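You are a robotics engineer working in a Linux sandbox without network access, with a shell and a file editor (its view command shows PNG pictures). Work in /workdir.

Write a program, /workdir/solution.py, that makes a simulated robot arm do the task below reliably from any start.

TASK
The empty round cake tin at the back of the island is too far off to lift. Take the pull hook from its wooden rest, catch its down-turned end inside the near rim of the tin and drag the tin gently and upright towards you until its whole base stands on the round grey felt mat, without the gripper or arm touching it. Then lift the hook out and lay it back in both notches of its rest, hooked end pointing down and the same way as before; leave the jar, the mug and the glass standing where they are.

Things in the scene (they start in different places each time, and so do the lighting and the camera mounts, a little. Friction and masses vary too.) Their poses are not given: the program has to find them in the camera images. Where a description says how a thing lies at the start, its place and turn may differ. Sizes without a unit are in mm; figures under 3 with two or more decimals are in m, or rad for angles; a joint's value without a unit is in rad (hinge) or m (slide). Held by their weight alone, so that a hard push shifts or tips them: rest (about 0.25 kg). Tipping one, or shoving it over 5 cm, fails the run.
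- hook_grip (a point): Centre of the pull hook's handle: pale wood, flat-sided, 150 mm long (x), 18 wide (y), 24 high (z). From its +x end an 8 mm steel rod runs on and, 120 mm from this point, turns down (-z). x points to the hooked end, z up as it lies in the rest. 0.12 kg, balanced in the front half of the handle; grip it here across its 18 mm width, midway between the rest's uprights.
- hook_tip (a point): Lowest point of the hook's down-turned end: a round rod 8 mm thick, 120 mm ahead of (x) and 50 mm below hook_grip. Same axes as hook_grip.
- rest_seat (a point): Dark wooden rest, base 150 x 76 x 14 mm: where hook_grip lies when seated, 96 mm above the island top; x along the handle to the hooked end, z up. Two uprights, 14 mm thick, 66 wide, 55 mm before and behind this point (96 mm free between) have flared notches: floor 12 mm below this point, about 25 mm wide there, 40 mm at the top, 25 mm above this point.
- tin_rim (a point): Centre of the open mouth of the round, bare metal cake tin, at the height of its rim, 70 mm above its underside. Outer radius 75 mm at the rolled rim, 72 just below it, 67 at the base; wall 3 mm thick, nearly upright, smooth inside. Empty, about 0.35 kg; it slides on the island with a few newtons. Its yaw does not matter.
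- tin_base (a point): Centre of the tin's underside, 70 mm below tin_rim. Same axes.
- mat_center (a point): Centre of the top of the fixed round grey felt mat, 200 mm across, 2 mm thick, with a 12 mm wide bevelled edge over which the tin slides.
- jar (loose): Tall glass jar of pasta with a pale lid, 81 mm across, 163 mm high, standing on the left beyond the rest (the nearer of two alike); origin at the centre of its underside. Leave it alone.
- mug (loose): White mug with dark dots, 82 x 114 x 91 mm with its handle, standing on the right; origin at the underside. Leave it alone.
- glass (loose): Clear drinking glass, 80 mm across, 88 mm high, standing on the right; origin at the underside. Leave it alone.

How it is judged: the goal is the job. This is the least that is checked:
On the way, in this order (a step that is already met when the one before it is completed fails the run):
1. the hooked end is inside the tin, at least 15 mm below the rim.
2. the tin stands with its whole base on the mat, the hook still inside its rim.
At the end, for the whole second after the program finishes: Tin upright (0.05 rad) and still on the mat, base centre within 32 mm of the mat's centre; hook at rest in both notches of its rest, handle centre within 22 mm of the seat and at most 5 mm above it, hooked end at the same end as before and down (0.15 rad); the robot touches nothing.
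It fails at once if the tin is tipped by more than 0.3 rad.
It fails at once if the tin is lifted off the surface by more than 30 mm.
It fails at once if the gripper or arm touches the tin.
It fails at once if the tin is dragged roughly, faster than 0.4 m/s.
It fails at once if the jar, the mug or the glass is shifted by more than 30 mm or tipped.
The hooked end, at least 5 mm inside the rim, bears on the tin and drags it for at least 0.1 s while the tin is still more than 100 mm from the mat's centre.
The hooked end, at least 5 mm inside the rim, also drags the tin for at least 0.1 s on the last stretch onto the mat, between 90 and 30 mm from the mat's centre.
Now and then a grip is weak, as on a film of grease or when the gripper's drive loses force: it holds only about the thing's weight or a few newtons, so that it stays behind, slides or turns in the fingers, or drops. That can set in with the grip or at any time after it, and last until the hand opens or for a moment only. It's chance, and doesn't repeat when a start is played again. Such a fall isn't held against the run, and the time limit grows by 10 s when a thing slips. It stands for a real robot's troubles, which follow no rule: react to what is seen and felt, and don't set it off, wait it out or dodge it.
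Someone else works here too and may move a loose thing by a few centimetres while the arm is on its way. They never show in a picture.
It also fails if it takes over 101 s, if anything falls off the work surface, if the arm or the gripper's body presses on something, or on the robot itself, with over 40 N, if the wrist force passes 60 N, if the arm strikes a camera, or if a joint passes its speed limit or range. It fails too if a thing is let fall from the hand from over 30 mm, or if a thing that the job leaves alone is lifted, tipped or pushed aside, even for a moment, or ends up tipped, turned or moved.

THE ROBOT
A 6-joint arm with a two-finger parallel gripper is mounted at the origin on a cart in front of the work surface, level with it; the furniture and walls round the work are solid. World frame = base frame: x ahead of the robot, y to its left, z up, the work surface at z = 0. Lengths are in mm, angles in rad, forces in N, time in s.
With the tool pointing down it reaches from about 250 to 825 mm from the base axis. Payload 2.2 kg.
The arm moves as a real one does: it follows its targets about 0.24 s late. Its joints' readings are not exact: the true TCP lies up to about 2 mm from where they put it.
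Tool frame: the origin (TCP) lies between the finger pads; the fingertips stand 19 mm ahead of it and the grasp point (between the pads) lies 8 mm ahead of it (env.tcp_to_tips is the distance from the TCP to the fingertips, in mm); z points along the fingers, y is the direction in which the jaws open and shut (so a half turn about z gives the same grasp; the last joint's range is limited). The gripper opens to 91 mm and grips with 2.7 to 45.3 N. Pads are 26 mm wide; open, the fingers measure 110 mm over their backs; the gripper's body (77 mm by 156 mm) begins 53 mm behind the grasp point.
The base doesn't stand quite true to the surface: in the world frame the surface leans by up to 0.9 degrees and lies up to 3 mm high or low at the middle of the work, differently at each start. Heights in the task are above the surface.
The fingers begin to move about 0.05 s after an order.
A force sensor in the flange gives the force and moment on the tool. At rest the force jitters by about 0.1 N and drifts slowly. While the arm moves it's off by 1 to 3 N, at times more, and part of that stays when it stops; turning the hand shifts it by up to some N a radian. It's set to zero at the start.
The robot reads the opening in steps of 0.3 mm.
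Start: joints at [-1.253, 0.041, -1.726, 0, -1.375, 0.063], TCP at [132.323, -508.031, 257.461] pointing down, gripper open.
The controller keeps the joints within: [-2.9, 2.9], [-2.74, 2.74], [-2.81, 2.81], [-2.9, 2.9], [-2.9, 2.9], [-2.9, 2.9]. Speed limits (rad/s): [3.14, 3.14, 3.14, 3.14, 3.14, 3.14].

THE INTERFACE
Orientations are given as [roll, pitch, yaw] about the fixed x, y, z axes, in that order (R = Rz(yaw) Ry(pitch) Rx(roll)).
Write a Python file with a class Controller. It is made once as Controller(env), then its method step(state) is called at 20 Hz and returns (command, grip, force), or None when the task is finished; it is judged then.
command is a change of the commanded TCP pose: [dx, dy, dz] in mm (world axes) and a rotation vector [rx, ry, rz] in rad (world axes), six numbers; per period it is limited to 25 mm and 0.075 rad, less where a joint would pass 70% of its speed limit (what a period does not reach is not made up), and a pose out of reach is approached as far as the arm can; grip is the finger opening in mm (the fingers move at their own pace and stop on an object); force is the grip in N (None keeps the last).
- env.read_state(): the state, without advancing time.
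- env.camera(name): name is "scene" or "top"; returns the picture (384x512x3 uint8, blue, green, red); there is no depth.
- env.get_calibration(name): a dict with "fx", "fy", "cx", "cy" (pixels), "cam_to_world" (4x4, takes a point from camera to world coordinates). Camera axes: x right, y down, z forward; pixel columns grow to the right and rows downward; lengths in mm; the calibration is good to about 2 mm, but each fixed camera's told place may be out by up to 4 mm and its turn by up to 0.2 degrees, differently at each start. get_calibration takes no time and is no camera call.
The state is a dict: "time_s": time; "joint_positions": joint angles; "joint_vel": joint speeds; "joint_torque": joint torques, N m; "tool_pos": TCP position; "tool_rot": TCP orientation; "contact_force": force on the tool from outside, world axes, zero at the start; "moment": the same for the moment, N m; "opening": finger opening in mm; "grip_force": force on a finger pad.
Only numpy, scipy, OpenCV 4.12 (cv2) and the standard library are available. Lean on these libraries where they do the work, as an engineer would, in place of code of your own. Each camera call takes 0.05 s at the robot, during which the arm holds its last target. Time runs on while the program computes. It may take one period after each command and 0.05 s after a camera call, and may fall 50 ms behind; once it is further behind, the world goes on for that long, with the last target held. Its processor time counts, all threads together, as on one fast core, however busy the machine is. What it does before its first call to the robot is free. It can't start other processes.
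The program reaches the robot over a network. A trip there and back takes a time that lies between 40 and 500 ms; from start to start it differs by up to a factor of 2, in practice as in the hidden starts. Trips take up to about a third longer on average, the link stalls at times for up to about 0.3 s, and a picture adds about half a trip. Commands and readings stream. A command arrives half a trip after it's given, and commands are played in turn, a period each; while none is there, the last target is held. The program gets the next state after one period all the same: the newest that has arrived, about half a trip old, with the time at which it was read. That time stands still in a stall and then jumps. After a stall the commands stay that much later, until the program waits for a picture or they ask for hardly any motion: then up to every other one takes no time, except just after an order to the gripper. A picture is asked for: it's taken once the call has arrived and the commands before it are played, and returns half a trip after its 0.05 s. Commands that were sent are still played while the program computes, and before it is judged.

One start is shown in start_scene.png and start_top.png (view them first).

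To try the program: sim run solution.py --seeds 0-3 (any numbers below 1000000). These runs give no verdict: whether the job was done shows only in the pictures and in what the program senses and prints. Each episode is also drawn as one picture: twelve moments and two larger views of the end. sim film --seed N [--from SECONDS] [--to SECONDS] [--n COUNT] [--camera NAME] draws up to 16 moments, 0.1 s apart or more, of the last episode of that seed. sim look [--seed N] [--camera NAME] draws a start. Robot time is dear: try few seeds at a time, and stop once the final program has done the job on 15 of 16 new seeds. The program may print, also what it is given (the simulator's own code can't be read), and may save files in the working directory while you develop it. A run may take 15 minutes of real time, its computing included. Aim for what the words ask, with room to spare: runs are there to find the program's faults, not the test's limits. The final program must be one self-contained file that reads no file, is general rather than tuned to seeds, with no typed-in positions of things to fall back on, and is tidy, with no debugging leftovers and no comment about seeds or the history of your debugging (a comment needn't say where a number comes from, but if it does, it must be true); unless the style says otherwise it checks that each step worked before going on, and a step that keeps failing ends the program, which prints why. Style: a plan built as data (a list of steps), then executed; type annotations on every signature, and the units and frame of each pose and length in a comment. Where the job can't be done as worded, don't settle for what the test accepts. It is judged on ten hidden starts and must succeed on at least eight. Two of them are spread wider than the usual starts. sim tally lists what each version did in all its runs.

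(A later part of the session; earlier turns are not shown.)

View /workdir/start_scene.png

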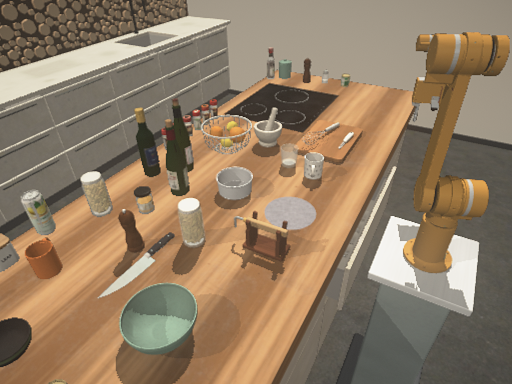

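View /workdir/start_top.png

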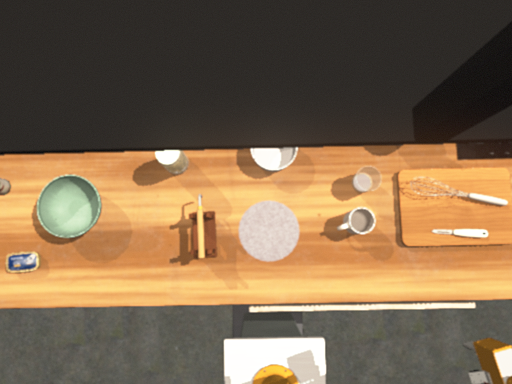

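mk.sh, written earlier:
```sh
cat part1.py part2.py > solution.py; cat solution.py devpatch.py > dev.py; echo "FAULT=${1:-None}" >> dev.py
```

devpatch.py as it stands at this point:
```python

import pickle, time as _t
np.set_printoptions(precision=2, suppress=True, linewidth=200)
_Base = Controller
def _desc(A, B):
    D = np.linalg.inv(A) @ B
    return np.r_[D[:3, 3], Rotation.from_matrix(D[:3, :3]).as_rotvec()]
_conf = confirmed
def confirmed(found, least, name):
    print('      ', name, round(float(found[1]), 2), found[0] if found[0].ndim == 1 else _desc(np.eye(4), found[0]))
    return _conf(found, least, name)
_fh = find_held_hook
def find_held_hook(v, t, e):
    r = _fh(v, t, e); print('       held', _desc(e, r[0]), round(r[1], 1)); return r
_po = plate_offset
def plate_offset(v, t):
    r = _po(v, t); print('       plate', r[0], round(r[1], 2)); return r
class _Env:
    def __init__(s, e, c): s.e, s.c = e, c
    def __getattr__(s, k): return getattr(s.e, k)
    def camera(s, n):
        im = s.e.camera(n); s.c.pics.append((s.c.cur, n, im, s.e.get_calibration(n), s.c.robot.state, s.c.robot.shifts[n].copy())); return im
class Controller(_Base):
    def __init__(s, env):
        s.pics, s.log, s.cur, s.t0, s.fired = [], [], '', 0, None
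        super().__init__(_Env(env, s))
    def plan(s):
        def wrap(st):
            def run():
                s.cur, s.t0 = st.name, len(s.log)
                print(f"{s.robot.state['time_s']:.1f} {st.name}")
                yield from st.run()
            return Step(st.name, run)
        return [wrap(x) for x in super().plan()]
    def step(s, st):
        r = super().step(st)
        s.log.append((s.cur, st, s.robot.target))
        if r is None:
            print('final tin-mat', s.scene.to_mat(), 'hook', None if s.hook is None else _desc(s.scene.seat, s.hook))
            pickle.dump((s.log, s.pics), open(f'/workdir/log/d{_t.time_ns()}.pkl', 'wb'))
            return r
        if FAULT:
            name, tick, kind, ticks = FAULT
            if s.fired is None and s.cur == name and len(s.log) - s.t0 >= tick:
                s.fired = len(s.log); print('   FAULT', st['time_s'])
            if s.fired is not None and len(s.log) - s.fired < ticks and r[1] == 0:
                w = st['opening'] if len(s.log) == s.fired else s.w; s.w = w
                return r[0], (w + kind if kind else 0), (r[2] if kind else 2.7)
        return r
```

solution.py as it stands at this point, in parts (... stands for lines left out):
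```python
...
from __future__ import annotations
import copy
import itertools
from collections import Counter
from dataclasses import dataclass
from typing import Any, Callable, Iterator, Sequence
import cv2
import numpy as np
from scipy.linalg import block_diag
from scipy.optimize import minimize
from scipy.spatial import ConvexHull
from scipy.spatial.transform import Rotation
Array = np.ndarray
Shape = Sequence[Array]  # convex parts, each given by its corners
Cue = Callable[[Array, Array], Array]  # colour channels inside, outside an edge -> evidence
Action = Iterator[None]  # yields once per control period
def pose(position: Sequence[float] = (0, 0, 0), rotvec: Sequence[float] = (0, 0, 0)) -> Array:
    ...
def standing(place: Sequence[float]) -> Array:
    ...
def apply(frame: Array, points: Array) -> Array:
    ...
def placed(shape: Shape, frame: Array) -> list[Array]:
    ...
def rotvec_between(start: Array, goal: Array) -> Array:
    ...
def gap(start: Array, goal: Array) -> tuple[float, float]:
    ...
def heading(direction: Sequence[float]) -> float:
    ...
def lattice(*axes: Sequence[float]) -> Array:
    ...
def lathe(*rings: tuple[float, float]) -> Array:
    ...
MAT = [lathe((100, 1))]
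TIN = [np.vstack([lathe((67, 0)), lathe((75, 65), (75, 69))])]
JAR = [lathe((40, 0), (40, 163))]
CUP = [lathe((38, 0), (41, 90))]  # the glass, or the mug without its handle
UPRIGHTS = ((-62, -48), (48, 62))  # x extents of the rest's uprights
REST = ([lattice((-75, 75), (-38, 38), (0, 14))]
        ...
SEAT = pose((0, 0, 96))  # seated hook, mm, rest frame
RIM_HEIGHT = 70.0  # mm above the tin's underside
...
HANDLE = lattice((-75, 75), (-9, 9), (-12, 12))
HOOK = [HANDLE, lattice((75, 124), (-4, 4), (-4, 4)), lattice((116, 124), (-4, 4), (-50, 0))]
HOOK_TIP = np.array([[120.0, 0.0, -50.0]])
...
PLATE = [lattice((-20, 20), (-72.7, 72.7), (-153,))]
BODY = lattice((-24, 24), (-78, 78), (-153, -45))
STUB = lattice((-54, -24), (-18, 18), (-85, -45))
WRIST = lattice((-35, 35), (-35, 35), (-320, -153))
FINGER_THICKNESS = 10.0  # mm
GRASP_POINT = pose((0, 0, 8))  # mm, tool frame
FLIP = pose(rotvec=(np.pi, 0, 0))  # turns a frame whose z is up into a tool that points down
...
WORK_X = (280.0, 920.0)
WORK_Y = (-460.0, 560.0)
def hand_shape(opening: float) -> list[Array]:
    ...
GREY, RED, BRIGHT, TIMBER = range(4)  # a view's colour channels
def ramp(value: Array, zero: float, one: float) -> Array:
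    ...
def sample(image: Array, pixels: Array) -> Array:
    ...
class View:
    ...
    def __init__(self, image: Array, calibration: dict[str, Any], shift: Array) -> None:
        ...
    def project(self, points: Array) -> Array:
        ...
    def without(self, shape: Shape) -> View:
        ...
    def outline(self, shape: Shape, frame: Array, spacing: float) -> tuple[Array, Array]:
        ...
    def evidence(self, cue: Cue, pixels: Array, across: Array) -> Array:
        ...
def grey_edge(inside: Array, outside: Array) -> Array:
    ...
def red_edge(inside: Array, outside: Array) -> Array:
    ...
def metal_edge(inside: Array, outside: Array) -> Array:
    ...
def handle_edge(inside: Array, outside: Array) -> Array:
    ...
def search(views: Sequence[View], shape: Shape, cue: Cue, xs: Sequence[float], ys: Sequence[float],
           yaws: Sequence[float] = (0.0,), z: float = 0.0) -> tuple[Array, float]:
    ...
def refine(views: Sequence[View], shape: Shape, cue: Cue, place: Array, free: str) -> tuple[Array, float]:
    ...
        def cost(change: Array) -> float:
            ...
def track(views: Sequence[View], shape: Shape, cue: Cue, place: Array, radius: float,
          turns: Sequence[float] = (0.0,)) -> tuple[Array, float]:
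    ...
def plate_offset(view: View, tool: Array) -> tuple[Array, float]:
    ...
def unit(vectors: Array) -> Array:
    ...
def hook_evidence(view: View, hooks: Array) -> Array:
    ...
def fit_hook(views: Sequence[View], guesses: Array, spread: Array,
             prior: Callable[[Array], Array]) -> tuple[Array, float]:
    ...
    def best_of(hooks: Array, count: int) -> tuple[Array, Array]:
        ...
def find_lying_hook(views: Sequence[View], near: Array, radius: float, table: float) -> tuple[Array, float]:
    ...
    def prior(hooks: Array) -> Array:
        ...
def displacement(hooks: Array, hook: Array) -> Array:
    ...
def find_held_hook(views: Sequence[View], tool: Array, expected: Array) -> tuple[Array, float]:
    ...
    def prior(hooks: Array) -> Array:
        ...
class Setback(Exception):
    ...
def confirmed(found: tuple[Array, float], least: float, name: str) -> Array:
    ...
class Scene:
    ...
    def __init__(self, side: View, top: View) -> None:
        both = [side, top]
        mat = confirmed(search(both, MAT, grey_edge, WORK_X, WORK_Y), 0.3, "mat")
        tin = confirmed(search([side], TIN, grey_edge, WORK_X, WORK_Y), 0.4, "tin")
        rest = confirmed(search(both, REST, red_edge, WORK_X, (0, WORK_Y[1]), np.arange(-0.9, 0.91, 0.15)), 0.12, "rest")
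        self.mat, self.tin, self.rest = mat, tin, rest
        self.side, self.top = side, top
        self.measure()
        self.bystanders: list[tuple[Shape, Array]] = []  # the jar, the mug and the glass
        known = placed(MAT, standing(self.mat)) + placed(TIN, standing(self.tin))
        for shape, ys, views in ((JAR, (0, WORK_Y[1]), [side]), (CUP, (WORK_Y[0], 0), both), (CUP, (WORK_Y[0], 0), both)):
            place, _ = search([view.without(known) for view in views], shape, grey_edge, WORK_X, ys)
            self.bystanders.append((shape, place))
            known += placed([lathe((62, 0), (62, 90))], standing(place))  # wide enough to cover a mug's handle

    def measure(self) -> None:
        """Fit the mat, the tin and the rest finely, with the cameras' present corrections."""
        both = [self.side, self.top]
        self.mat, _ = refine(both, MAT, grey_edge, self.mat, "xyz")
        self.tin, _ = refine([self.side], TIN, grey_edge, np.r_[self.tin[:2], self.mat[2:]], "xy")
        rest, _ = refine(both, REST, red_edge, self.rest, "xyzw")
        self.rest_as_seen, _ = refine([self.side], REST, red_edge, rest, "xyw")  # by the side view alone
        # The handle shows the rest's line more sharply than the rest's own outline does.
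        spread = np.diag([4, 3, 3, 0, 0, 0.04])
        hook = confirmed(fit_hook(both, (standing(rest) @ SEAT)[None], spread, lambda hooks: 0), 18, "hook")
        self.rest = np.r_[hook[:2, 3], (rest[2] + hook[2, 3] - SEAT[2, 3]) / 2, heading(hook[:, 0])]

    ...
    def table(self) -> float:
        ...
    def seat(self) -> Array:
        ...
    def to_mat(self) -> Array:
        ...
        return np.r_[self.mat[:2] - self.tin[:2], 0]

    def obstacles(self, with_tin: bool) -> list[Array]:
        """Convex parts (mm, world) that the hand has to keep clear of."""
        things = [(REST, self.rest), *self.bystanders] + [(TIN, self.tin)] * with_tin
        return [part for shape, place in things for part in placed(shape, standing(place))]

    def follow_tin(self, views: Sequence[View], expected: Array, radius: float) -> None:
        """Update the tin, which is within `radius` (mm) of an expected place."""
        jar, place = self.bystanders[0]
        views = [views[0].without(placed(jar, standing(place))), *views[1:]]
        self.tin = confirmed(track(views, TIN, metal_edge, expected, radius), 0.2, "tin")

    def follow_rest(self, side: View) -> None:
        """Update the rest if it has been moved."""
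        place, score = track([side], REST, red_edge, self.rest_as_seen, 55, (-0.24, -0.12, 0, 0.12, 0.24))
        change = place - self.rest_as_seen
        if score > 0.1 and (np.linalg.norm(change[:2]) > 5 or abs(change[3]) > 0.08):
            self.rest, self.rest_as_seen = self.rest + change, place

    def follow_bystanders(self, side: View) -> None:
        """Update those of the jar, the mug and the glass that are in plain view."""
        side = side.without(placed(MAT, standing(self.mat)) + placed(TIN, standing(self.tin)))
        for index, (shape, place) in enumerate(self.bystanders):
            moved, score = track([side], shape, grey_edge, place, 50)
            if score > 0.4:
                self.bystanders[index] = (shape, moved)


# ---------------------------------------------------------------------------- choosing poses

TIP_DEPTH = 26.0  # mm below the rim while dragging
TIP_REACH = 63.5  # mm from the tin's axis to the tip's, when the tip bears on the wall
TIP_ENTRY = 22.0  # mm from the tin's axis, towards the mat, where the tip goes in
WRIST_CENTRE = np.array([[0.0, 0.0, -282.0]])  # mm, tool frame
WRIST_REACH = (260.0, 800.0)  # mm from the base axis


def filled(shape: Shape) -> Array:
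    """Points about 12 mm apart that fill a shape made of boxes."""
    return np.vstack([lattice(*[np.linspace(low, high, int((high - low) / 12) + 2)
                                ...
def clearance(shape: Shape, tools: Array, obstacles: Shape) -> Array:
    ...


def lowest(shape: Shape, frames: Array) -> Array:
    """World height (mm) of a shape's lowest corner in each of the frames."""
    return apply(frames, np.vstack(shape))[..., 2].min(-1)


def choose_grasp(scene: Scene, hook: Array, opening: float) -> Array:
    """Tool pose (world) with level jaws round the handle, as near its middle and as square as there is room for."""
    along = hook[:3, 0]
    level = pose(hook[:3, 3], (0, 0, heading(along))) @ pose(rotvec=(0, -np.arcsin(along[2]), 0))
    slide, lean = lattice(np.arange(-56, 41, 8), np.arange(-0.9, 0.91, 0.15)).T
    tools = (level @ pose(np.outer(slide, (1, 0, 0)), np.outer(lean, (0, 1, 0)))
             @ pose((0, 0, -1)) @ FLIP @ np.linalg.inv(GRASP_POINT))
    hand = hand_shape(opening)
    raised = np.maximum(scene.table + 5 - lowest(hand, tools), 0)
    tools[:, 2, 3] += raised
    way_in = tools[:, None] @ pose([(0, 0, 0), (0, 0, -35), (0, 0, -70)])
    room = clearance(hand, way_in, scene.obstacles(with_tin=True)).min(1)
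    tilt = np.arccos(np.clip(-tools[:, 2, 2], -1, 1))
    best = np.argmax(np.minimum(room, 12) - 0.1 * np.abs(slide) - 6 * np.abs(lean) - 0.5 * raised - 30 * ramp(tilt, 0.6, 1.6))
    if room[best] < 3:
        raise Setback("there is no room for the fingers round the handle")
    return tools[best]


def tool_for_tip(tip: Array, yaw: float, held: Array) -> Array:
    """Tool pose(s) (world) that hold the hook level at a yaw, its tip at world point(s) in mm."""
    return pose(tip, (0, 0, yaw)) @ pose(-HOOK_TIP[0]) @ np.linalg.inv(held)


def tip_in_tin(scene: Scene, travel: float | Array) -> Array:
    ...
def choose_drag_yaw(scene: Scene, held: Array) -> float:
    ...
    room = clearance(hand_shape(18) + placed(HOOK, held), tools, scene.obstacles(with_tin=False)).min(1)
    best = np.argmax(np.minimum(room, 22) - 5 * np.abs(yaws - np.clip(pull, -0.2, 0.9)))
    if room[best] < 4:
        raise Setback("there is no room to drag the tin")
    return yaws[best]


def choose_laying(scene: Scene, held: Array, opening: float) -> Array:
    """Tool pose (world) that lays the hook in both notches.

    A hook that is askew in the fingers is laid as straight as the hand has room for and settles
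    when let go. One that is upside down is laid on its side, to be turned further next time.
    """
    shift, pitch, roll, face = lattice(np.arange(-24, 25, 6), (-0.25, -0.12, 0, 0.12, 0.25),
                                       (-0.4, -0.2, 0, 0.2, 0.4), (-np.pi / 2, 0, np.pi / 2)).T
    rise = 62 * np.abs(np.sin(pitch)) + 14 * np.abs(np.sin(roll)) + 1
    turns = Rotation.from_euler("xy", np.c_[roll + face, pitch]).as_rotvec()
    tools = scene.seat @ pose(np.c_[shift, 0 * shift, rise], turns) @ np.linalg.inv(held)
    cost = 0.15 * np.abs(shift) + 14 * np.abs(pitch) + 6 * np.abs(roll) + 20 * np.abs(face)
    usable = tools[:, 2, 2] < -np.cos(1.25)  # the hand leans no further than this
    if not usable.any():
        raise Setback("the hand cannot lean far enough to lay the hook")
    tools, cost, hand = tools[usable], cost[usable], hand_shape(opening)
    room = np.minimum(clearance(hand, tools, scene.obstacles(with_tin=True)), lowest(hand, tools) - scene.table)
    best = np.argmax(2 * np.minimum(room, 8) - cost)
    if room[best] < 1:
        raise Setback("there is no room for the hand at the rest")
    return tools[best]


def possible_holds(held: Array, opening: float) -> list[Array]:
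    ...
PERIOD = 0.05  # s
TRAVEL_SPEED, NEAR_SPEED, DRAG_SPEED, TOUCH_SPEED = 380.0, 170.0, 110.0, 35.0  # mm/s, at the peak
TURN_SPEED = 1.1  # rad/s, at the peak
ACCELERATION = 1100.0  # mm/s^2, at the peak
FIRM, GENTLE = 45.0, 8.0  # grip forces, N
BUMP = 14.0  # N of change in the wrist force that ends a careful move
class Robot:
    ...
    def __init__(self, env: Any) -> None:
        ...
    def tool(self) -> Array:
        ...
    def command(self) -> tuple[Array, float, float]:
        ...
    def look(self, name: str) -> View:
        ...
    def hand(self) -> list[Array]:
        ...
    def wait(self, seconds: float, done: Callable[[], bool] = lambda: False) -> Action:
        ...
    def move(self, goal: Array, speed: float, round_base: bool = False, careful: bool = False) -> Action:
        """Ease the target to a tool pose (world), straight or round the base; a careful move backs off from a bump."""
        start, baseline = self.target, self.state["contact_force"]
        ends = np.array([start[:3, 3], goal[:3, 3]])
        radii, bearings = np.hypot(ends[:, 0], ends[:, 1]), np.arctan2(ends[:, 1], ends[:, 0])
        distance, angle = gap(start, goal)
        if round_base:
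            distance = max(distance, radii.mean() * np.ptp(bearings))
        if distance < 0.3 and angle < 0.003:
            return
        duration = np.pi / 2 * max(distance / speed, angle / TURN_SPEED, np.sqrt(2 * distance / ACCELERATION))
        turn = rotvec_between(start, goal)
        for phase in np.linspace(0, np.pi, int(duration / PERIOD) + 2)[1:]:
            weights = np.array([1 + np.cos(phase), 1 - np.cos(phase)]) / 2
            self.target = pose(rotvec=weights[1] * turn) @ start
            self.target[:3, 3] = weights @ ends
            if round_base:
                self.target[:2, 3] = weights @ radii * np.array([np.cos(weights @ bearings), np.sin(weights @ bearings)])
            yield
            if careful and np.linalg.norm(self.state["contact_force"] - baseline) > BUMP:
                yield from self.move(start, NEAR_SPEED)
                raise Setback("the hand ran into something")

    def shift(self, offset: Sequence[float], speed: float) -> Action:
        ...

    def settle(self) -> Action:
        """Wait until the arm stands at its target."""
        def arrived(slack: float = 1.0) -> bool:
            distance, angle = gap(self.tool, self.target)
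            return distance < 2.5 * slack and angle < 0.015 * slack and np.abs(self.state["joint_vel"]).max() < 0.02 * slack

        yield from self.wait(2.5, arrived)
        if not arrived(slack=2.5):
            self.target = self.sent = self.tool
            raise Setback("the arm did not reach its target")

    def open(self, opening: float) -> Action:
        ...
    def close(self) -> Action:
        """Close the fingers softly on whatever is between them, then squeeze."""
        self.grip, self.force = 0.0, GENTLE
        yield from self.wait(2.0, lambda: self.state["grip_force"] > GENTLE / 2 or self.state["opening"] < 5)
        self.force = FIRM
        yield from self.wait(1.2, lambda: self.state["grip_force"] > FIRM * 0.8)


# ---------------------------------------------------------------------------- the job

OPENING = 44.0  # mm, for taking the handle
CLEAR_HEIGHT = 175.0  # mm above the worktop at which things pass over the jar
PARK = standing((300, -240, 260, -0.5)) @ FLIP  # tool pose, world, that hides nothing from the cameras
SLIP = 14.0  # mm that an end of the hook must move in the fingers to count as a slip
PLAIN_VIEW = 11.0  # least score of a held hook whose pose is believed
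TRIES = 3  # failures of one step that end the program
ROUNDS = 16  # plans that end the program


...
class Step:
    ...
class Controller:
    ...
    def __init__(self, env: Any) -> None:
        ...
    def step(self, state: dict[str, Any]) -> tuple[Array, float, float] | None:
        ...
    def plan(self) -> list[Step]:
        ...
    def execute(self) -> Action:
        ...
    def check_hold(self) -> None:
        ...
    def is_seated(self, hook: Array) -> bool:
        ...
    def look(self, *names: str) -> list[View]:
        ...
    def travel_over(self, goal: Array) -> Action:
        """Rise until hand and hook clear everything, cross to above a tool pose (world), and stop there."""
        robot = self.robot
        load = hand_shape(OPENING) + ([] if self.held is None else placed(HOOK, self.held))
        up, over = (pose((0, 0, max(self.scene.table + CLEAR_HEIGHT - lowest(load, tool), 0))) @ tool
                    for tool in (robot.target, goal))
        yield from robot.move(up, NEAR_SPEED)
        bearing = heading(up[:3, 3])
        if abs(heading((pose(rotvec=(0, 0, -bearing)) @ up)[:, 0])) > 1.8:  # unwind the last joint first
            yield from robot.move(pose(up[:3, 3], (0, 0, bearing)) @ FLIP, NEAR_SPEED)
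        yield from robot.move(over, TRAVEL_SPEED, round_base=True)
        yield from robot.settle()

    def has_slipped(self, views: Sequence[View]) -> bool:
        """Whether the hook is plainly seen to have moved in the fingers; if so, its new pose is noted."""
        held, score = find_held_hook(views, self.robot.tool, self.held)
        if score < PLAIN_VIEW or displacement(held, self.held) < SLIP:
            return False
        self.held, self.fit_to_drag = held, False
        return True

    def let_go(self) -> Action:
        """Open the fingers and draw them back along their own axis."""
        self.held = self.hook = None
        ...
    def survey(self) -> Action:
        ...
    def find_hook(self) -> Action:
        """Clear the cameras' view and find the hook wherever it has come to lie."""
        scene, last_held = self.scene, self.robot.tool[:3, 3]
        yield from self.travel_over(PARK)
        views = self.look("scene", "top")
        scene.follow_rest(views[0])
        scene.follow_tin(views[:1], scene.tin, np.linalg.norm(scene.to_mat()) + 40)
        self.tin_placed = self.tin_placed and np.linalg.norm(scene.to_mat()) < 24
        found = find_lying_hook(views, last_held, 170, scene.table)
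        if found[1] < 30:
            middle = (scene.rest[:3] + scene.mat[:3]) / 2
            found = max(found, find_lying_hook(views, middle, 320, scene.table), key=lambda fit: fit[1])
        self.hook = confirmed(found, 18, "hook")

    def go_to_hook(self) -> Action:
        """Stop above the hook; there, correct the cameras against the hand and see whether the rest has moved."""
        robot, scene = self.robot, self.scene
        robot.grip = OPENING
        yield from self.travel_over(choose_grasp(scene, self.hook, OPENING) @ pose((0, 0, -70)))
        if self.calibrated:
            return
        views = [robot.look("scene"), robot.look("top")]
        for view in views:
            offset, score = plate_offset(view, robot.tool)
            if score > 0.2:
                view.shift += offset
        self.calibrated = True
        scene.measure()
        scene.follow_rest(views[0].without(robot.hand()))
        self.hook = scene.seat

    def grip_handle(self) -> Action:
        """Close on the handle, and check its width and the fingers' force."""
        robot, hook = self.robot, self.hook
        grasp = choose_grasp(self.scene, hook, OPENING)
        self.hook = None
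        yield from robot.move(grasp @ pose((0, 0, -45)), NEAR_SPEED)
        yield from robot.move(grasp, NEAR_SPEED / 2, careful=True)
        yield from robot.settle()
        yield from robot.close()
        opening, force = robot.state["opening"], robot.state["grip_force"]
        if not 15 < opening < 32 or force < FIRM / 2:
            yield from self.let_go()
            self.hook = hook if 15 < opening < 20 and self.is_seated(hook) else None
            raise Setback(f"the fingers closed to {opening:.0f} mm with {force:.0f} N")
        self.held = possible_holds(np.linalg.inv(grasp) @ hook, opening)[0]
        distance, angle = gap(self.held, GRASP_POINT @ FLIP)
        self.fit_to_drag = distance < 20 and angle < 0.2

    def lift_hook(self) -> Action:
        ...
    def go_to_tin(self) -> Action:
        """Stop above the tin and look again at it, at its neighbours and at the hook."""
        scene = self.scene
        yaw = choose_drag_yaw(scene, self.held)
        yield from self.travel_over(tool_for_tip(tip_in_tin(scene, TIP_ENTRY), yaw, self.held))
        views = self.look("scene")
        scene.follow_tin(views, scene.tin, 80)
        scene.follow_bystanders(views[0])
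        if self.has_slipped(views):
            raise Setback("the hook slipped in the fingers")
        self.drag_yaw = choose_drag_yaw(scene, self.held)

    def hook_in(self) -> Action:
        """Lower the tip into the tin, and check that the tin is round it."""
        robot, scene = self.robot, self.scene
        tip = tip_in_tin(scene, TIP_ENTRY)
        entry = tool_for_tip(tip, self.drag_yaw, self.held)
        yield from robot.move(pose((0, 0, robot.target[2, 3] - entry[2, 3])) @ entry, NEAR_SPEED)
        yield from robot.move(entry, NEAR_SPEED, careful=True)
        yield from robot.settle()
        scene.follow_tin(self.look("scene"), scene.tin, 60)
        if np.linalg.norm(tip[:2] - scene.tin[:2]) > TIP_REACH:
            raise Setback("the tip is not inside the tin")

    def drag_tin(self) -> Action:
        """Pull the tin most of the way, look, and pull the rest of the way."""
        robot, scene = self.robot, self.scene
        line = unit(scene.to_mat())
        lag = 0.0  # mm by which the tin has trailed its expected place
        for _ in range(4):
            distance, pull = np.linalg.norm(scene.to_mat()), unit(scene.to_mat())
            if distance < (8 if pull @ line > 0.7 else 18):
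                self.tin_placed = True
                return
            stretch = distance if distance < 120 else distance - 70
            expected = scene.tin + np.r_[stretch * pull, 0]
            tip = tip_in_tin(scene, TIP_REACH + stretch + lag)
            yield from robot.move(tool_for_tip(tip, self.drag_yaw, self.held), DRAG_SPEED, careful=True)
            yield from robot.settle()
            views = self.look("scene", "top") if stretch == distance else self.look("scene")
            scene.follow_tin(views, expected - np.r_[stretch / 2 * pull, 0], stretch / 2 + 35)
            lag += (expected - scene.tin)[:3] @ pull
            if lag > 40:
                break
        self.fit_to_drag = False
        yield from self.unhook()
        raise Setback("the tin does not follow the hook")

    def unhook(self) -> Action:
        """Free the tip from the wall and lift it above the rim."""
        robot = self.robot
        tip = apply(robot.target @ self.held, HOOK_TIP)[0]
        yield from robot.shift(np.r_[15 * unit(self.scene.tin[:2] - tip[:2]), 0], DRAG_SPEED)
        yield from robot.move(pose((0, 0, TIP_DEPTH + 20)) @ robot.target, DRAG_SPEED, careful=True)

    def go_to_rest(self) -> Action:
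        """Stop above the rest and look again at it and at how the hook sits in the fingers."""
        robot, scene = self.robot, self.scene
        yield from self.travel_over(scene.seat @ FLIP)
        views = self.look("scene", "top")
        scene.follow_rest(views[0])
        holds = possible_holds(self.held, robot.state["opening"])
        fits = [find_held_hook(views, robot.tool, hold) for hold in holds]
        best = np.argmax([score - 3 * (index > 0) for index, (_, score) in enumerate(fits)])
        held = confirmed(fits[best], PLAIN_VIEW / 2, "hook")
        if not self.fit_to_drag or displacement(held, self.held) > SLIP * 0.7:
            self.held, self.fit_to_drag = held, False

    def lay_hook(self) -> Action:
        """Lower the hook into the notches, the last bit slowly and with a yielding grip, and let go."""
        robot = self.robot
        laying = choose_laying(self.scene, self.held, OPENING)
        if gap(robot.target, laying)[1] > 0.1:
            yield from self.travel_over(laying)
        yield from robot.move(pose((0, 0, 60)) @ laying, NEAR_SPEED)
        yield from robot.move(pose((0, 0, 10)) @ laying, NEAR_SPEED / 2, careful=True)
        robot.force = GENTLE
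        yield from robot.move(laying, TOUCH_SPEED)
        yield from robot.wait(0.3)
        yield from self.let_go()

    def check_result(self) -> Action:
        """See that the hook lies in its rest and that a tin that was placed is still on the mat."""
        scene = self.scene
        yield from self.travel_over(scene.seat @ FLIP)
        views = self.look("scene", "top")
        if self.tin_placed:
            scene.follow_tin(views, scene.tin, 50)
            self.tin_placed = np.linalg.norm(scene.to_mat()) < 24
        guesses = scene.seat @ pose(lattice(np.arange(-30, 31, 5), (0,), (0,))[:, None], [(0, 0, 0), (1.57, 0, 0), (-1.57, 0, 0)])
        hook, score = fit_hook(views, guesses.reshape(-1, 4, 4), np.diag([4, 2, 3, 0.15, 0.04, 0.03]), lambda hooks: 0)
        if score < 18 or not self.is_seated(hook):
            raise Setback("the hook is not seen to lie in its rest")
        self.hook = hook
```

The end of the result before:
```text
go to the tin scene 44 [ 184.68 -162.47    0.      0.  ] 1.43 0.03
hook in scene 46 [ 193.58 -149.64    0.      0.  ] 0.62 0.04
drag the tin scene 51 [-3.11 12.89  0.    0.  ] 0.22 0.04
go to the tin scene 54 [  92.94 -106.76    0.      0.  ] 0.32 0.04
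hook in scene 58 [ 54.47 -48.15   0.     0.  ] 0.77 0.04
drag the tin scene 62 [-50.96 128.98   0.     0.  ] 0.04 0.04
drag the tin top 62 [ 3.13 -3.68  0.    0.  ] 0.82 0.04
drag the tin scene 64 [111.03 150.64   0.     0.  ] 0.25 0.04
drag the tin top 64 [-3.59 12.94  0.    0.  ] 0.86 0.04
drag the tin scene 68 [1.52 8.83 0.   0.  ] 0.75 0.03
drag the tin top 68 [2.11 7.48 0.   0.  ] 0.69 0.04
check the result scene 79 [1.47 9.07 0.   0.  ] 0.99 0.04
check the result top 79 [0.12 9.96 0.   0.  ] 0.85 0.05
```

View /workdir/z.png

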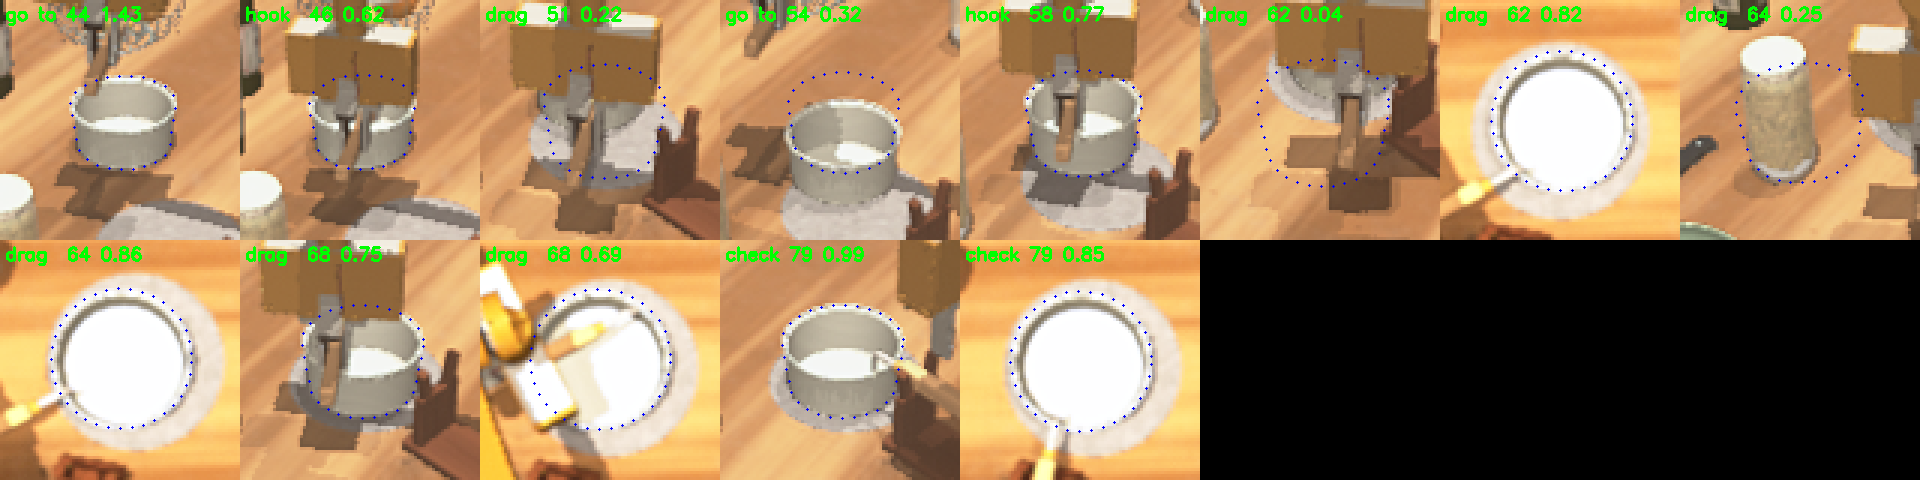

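```bash
cd /workdir; python3 - <<'E'
s=open('part2.py').read()
def rep(a,b):
    global s
    assert s.count(a)>=1,a
    s=s.replace(a,b)
def between(a,b,new):
    global s
    i=s.index(a); j=s.index(b,i); s=s[:i]+new+s[j:]
rep("both, MAT, grey_edge,","both, MAT_MODEL,")
rep("REST, red_edge,","REST_MODEL,")
rep("search([side], TIN, grey_edge, WORK_X, WORK_Y), 0.4","search([side], [(TIN, grey_edge)], WORK_X, WORK_Y), 0.4")
rep("[self.side], TIN, grey_edge,","[self.side], TIN_MODEL,")
rep("shape, grey_edge,","[(shape, grey_edge)],")
rep("np.arange(-0.9, 0.91, 0.15)), 0.12","np.arange(-0.9, 0.91, 0.15), pitch=9), 0.12")
between("    def follow_tin","    def follow_rest",'''    def follow_tin(self, views: Sequence[View]) -> bool:
        """Update the tin, looking further afield if it is not where expected; False if it is not seen."""
        jar, place = self.bystanders[0]
        views = [view.without(placed(jar, standing(place))).without(placed(MAT, standing(self.mat)), edge_only=True)
                 for view in views]
        for radius, least in ((65, 0.45), (320, 0.7)):  # mm, score summed over the views
            place, score = track(views, TIN_MODEL, self.tin, radius)
            if score * len(views) > least:
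                self.tin = place
                return True
        return False

    def tin_on_mat(self) -> bool:
        """Whether the tin's base is well within the mat."""
        return bool(np.linalg.norm(self.to_mat()) < 22)

''')
rep("TIP_ENTRY = 22.0","TIP_ENTRY = 12.0")
rep('''def tool_for_tip(''','''def between(start: Array, goal: Array, shares: Array, round_base: bool) -> Array:
    """World poses at shares of the way from one to another, straight or on an arc round the base."""
    weights = np.c_[1 - shares, shares]
    ends = np.array([start[:3, 3], goal[:3, 3]])
    poses = pose(rotvec=np.outer(shares, rotvec_between(start, goal))) @ start
    poses[:, :3, 3] = weights @ ends
    if round_base:
        radii, bearings = weights @ np.hypot(ends[:, 0], ends[:, 1]), weights @ np.arctan2(ends[:, 1], ends[:, 0])
        poses[:, 0, 3], poses[:, 1, 3] = radii * np.cos(bearings), radii * np.sin(bearings)
    return poses


def choose_crossing(scene: Scene, held: Array | None, start: Array, goal: Array) -> list[Array]:
    """Tool poses (world) above the start and the goal with a clear way between them.

    The hook is carried as low as there is room for; the empty hand passes over everything.
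    """
    load = hand_shape(OPENING) + ([] if held is None else placed(HOOK, held))
    _, jar = scene.bystanders[0]
    obstacles = scene.obstacles(with_tin=True) + placed([lathe((65, 0), (65, 163))], standing(jar))
    for height in CROSSING_HEIGHTS[-1:] if held is None else CROSSING_HEIGHTS:
        ends = [pose((0, 0, max(scene.table + height - lowest(load, tool), 0))) @ tool for tool in (start, goal)]
        if clearance(load, between(*ends, np.linspace(0, 1, 25), round_base=True), obstacles).min() > 22:
            break
    return ends


def tool_for_tip(''')
rep("WRIST_CENTRE = ","OPENING = 44.0  # mm, for taking the handle and letting it go\nCROSSING_HEIGHTS = (115.0, 148.0, 180.0)  # mm from the worktop to the load's lowest point\nWRIST_CENTRE = ")
rep("OPENING = 44.0  # mm, for taking the handle\nCLEAR_HEIGHT = 175.0  # mm above the worktop at which things pass over the jar\n","")
rep("def choose_grasp(scene: Scene, hook: Array, opening: float)","def choose_grasp(scene: Scene, hook: Array)")
rep("    hand = hand_shape(opening)\n    raised","    hand = hand_shape(OPENING)\n    raised")
rep("def choose_laying(scene: Scene, held: Array, opening: float)","def choose_laying(scene: Scene, held: Array)")
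rep("cost[usable], hand_shape(opening)","cost[usable], hand_shape(OPENING)")
rep("hook, OPENING)","hook)"); rep("self.held, OPENING)","self.held)")
between("        ends = np.array([start[:3, 3], goal[:3, 3]])\n        radii, bearings = np.hypot","            yield\n            if careful",'''        distance, angle = gap(start, goal)
        if distance < 0.3 and angle < 0.003:
            return
        duration = np.pi / 2 * max(distance / speed, angle / TURN_SPEED, np.sqrt(2 * distance / ACCELERATION))
        shares = (1 - np.cos(np.linspace(0, np.pi, int(duration / PERIOD) + 2)[1:])) / 2
        for self.target in between(start, goal, shares, round_base):
''')
rep("self.wait(2.0, lambda: self.state[\"grip_force\"] > GENTLE","self.wait(2.5, lambda: self.state[\"grip_force\"] > GENTLE")
rep("self.wait(1.2, lambda: self.state[\"grip_force\"] > FIRM * 0.8)","self.wait(2.0, lambda: self.state[\"grip_force\"] > FIRM * 0.8 or self.state[\"opening\"] < 5)")
rep("self.wait(2.5, arrived)","self.wait(3.0, arrived)")
rep("TRIES = 3","TRIES = 4")
between("        load = hand_shape(OPENING) + ([] if self.held","        bearing = heading(up","""        up, over = choose_crossing(self.scene, self.held, robot.target, goal)
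        yield from robot.move(up, NEAR_SPEED)
""")
rep('''        scene.follow_tin(views[:1], scene.tin, np.linalg.norm(scene.to_mat()) + 40)
        self.tin_placed = self.tin_placed and np.linalg.norm(scene.to_mat()) < 24
''','''        if not scene.follow_tin(views):
            raise Setback("the tin is not clearly seen")
        self.tin_placed = scene.tin_on_mat()
''')
rep('''        scene.follow_tin(views, scene.tin, 80)
        scene.follow_bystanders''','''        scene.follow_tin(views)
        scene.follow_bystanders''')
rep('''        scene.follow_tin(self.look("scene"), scene.tin, 60)
''','''        scene.follow_tin(self.look("scene"))
''')
between("    def drag_tin","    def unhook",'''    def drag_tin(self) -> Action:
        """Pull the tin to the mat's centre, look, and pull on if it is a little short."""
        robot, scene = self.robot, self.scene
        pull = unit(scene.to_mat())
        tip = tip_in_tin(scene, np.linalg.norm(scene.to_mat()) + TIP_REACH)
        scene.tin = scene.mat.copy()  # where it is expected
        for _ in range(2):
            yield from robot.move(tool_for_tip(tip, self.drag_yaw, self.held), DRAG_SPEED, careful=True)
            yield from robot.settle()
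            scene.follow_tin(self.look("scene", "top"))
            short = scene.to_mat() @ pull
            if not 7 < short < 25:
                break
            tip = tip + short * pull
        self.tin_placed = scene.tin_on_mat()
        if not self.tin_placed:
            self.fit_to_drag = False
            yield from self.unhook()
            raise Setback(f"the tin is {np.linalg.norm(scene.to_mat()):.0f} mm from the mat's centre")

''')
rep('''        robot = self.robot
        tip = apply(robot.target @ self.held, HOOK_TIP)[0]
        yield from robot.shift(np.r_[15 * unit(self.scene.tin[:2] - tip[:2]), 0], DRAG_SPEED)
''','''        robot = self.robot
        tip = apply(robot.target @ self.held, HOOK_TIP)[0]
        yield from robot.shift(np.r_[18 * unit(self.scene.tin[:2] - tip[:2]), 0], DRAG_SPEED)
''')
rep('''        yield from self.travel_over(scene.seat @ FLIP)
        views = self.look("scene", "top")
        scene.follow_rest(views[0])
''','''        yield from self.travel_over(pose((0, 0, 75)) @ scene.seat @ FLIP)
        views = self.look("scene", "top")
        scene.follow_rest(views[0])
''')
rep('''            self.held, self.fit_to_drag = held, False

    def lay_hook''','''            self.held, self.fit_to_drag = held, False
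        if self.tin_placed and scene.follow_tin(views) and not scene.tin_on_mat():
            self.tin_placed = False
            raise Setback("the tin is not on the mat after all")

    def lay_hook''')
between("        if self.tin_placed:\n            scene.follow_tin(views, scene.tin, 50)","        if score < 18",'''        if self.tin_placed and not (scene.follow_tin(views) and scene.tin_on_mat()):
            raise Setback("the tin is not seen to stand on the mat")
        ways = lattice(np.arange(-30, 31, 5), (0,), (0,), np.arange(4) * np.pi / 2, (0,), (0,))
        guesses = scene.seat @ pose(ways[:, :3], ways[:, 3:])
        hook, score = fit_hook(views, guesses, np.diag([4, 2, 3, 0, 0.03, 0.03]), lambda hooks: 2 * hooks[:, 2, 2])
''')
open('part2.py','w').write(s)
d=open('devpatch.py').read()
d=d.replace("class _Env","""_tr = track
def track(v, m, p, r, *a):
    o = _tr(v, m, p, r, *a)
    if m is TIN_MODEL or m is REST_MODEL: print('       track', 'tin' if m is TIN_MODEL else 'rest', r, o[0], o[0] - p, round(o[1] * len(v), 2))
    return o
_fk = fit_hook
def fit_hook(v, g, sp, pr):
    o = _fk(v, g, sp, pr)
    if len(g) == 52: print('       seated score', round(o[1], 1))
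    return o
class _Env""")
d=d.replace("        if r is None:\n","        if r is not None and st['time_s'] > 99 and not getattr(s, 'dumped', 0):\n            s.dumped = 1; pickle.dump((s.log, s.pics), open(f'/workdir/log/d{_t.time_ns()}.pkl', 'wb'))\n        if r is None:\n")
open('devpatch.py','w').write(d)
E
cat > ren.sh <<'E'
i=0; for f in log/d1*.pkl; do mv $f log/$1$i.pkl; i=$((i+1)); done
E
sh mk.sh; sim run dev.py --seeds 13,9,4; sh ren.sh b
```

```text
seed 13: ran (34.95 s, 2.73 s of it while the program computed)
  peaks (forces smoothed over 0.04 s; joint_speed as a share of its limit): {'wrist_N': 1.81, 'joint_speed': 0.26}; upsets: ['tin was moved 32 mm at 14.1 s']
  printed:
    0.0 survey
           mat 0.82 [656.  27.   0.   0.]
           tin 0.86 [ 747. -216.    0.    0.]
           rest 0.69 [449.   223.     0.    -0.15]
           hook 44.1 [450.23 227.02 101.13   0.     0.    -0.18]
    1.4 go to the hook
           plate [1.2  0.45] 0.61
           plate [-0.6  -0.45] 0.47
           hook 46.67 [455.11 224.86  99.59   0.     0.    -0.17]
           track rest 55 [454.5  224.43   2.62  -0.15] [ 0.01 -0.27  0.   -0.  ] 0.57
    5.7 grip the handle
    9.7 lift the hook
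           held [-1.67 -0.    0.09 -0.   -0.01  0.  ] 24.9
    10.7 go to the tin
           track tin 65 [ 737.93 -247.22    1.35    0.  ] [-16.91 -27.25   0.     0.  ] 1.32
           held [-1.3  -0.   -0.64  0.   -0.02 -0.  ] 14.1
    14.9 hook in
           track tin 65 [ 738.23 -247.66    1.35    0.  ] [ 0.29 -0.43  0.    0.  ] 1.1
    17.3 drag the tin
           track tin 65 [654.7   25.77   1.35   0.  ] [-1.87 -1.08  0.    0.  ] 1.29
    23.2 unhook
    25.2 go to the rest
           track rest 55 [454.5  224.43   2.62  -0.16] [ 0.   -0.27  0.   -0.01] 0.67
           held [-1.52 -0.   -1.62 -0.    0.02  0.  ] 20.8
           held [-1.86 -0.    2.5  -0.   -0.04 -0.  ] 15.9
           hook 20.8 [-1.52  0.    8.62  3.14 -0.    0.03]
           track tin 65 [654.69  25.72   1.35   0.  ] [-0.01 -0.04  0.    0.  ] 1.22
    27.1 lay the hook
    31.7 check the result
           track tin 65 [654.55  25.87   1.35   0.  ] [-0.14  0.15  0.    0.  ] 1.29
           seated score 38.2
    Done: the tin is on the mat and the hook is in its rest.
    final tin-mat [2.02 0.98 0.  ] hook [ 0.1  -1.23 -3.39  0.   -0.03 -0.  ]
seed 9: ran (35.53 s, 2.76 s of it while the program computed)
  peaks (forces smoothed over 0.04 s; joint_speed as a share of its limit): {'wrist_N': 1.79, 'joint_speed': 0.47}; upsets: ['tin was moved 22 mm at 14.3 s']
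  printed:
    0.0 survey
           mat 0.77 [ 684. -146.    0.    0.]
           tin 0.84 [719.  55.   0.   0.]
           rest 0.71 [440. 241.   0.   0.]
           hook 40.49 [436.85 246.11  94.11   0.     0.    -0.01]
    1.5 go to the hook
           plate [0.75 1.65] 0.62
           plate [-1.05 -2.1 ] 0.44
           hook 45.87 [440.81 241.79  95.78   0.     0.    -0.01]
           track rest 55 [442.26 240.58   0.29   0.02] [-0.02  0.06  0.   -0.  ] 0.6
    5.8 grip the handle
    10.2 lift the hook
           held [-0.19 -0.    0.56 -0.    0.   -0.  ] 32.2
    11.2 go to the tin
           track tin 65 [706.23  38.79   3.11   0.  ] [-18.88 -11.45   0.     0.  ] 1.17
           held [ 1.94 -0.    1.76 -0.    0.01  0.  ] 20.2
    15.1 hook in
           track tin 65 [705.94  39.37   3.11   0.  ] [-0.29  0.58  0.    0.  ] 1.24
    17.4 drag the tin
           track tin 65 [ 680.82 -151.04    3.11    0.  ] [-2.45 -1.88  0.    0.  ] 1.7
    21.8 unhook
    23.8 go to the rest
           track rest 55 [442.5  240.75   0.29   0.02] [ 0.21  0.23  0.   -0.  ] 0.7
           held [-0.33  0.   -0.44 -0.   -0.    0.  ] 29.5
           held [-1.35 -0.    0.35 -0.   -0.   -0.  ] 14.5
           hook 29.54 [-0.33 -0.    7.44  3.14 -0.   -0.  ]
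           track tin 65 [ 679.29 -150.67    3.11    0.  ] [-1.53  0.37  0.    0.  ] 1.23
    27.2 lay the hook
    32.1 check the result
           track tin 65 [ 679.47 -150.94    3.11    0.  ] [ 0.18 -0.27  0.    0.  ] 1.19
           seated score 37.3
    Done: the tin is on the mat and the hook is in its rest.
    final tin-mat [3.79 1.79 0.  ] hook [-0.04  0.26  1.21 -0.    0.   -0.01]
seed 4: ran (39.3 s, 2.81 s of it while the program computed)
  peaks (forces smoothed over 0.04 s; joint_speed as a share of its limit): {'wrist_N': 1.98, 'joint_speed': 0.24}
  printed:
    0.0 survey
           mat 0.64 [705.  90.   0.   0.]
           tin 1.0 [ 760. -112.    0.    0.]
           rest 0.68 [512.  259.    0.    0.3]
           hook 42.96 [514.77 259.24 101.61   0.     0.     0.31]
    1.7 go to the hook
           plate [0.3 0. ] 0.52
           plate [-0.6   1.35] 0.37
           hook 44.53 [517.6  257.18  98.32   0.     0.     0.31]
           track rest 55 [520.18 254.05   1.86   0.37] [ 0.33 -0.75  0.    0.01] 0.5
    6.5 grip the handle
    11.4 lift the hook
           held [ 1.6  -0.   -0.13 -0.   -0.03 -0.  ] 27.5
    12.6 go to the tin
           track tin 65 [ 762.41 -113.15    1.59    0.  ] [-0.03 -0.19  0.    0.  ] 1.42
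           held [ 1.5  -0.    2.39  0.    0.01  0.  ] 16.8
    17.4 hook in
           track tin 65 [ 762.47 -113.22    1.59    0.  ] [ 0.06 -0.07  0.    0.  ] 1.19
    20.2 drag the tin
           track tin 65 [712.05  83.27   1.59   0.  ] [ 2.48 -3.1   0.    0.  ] 1.19
    25.0 unhook
    27.3 go to the rest
           track rest 55 [520.47 254.04   1.86   0.37] [ 0.63 -0.77  0.    0.01] 0.59
           held [ 0.18  0.   -0.39 -0.   -0.03 -0.  ] 27.2
           held [-0.15  0.    0.13  0.   -0.    0.  ] 19.2
           hook 27.22 [ 0.18 -0.    7.39  3.14  0.   -0.04]
           track tin 65 [711.66  83.65   1.59   0.  ] [-0.39  0.38  0.    0.  ] 1.21
    29.7 lay the hook
    35.4 check the result
           track tin 65 [712.12  83.37   1.59   0.  ] [ 0.46 -0.28  0.    0.  ] 1.24
           seated score 36.6
    Done: the tin is on the mat and the hook is in its rest.
    final tin-mat [-2.55  3.    0.  ] hook [ 2.72  0.52  3.62 -0.    0.04 -0.01]
seed 4 drawn, picture: /workdir/pics/film_34_4.png
seed 9 drawn, picture: /workdir/pics/film_34_9.png
seed 13 drawn, picture: /workdir/pics/film_34_13.png
3 run
```

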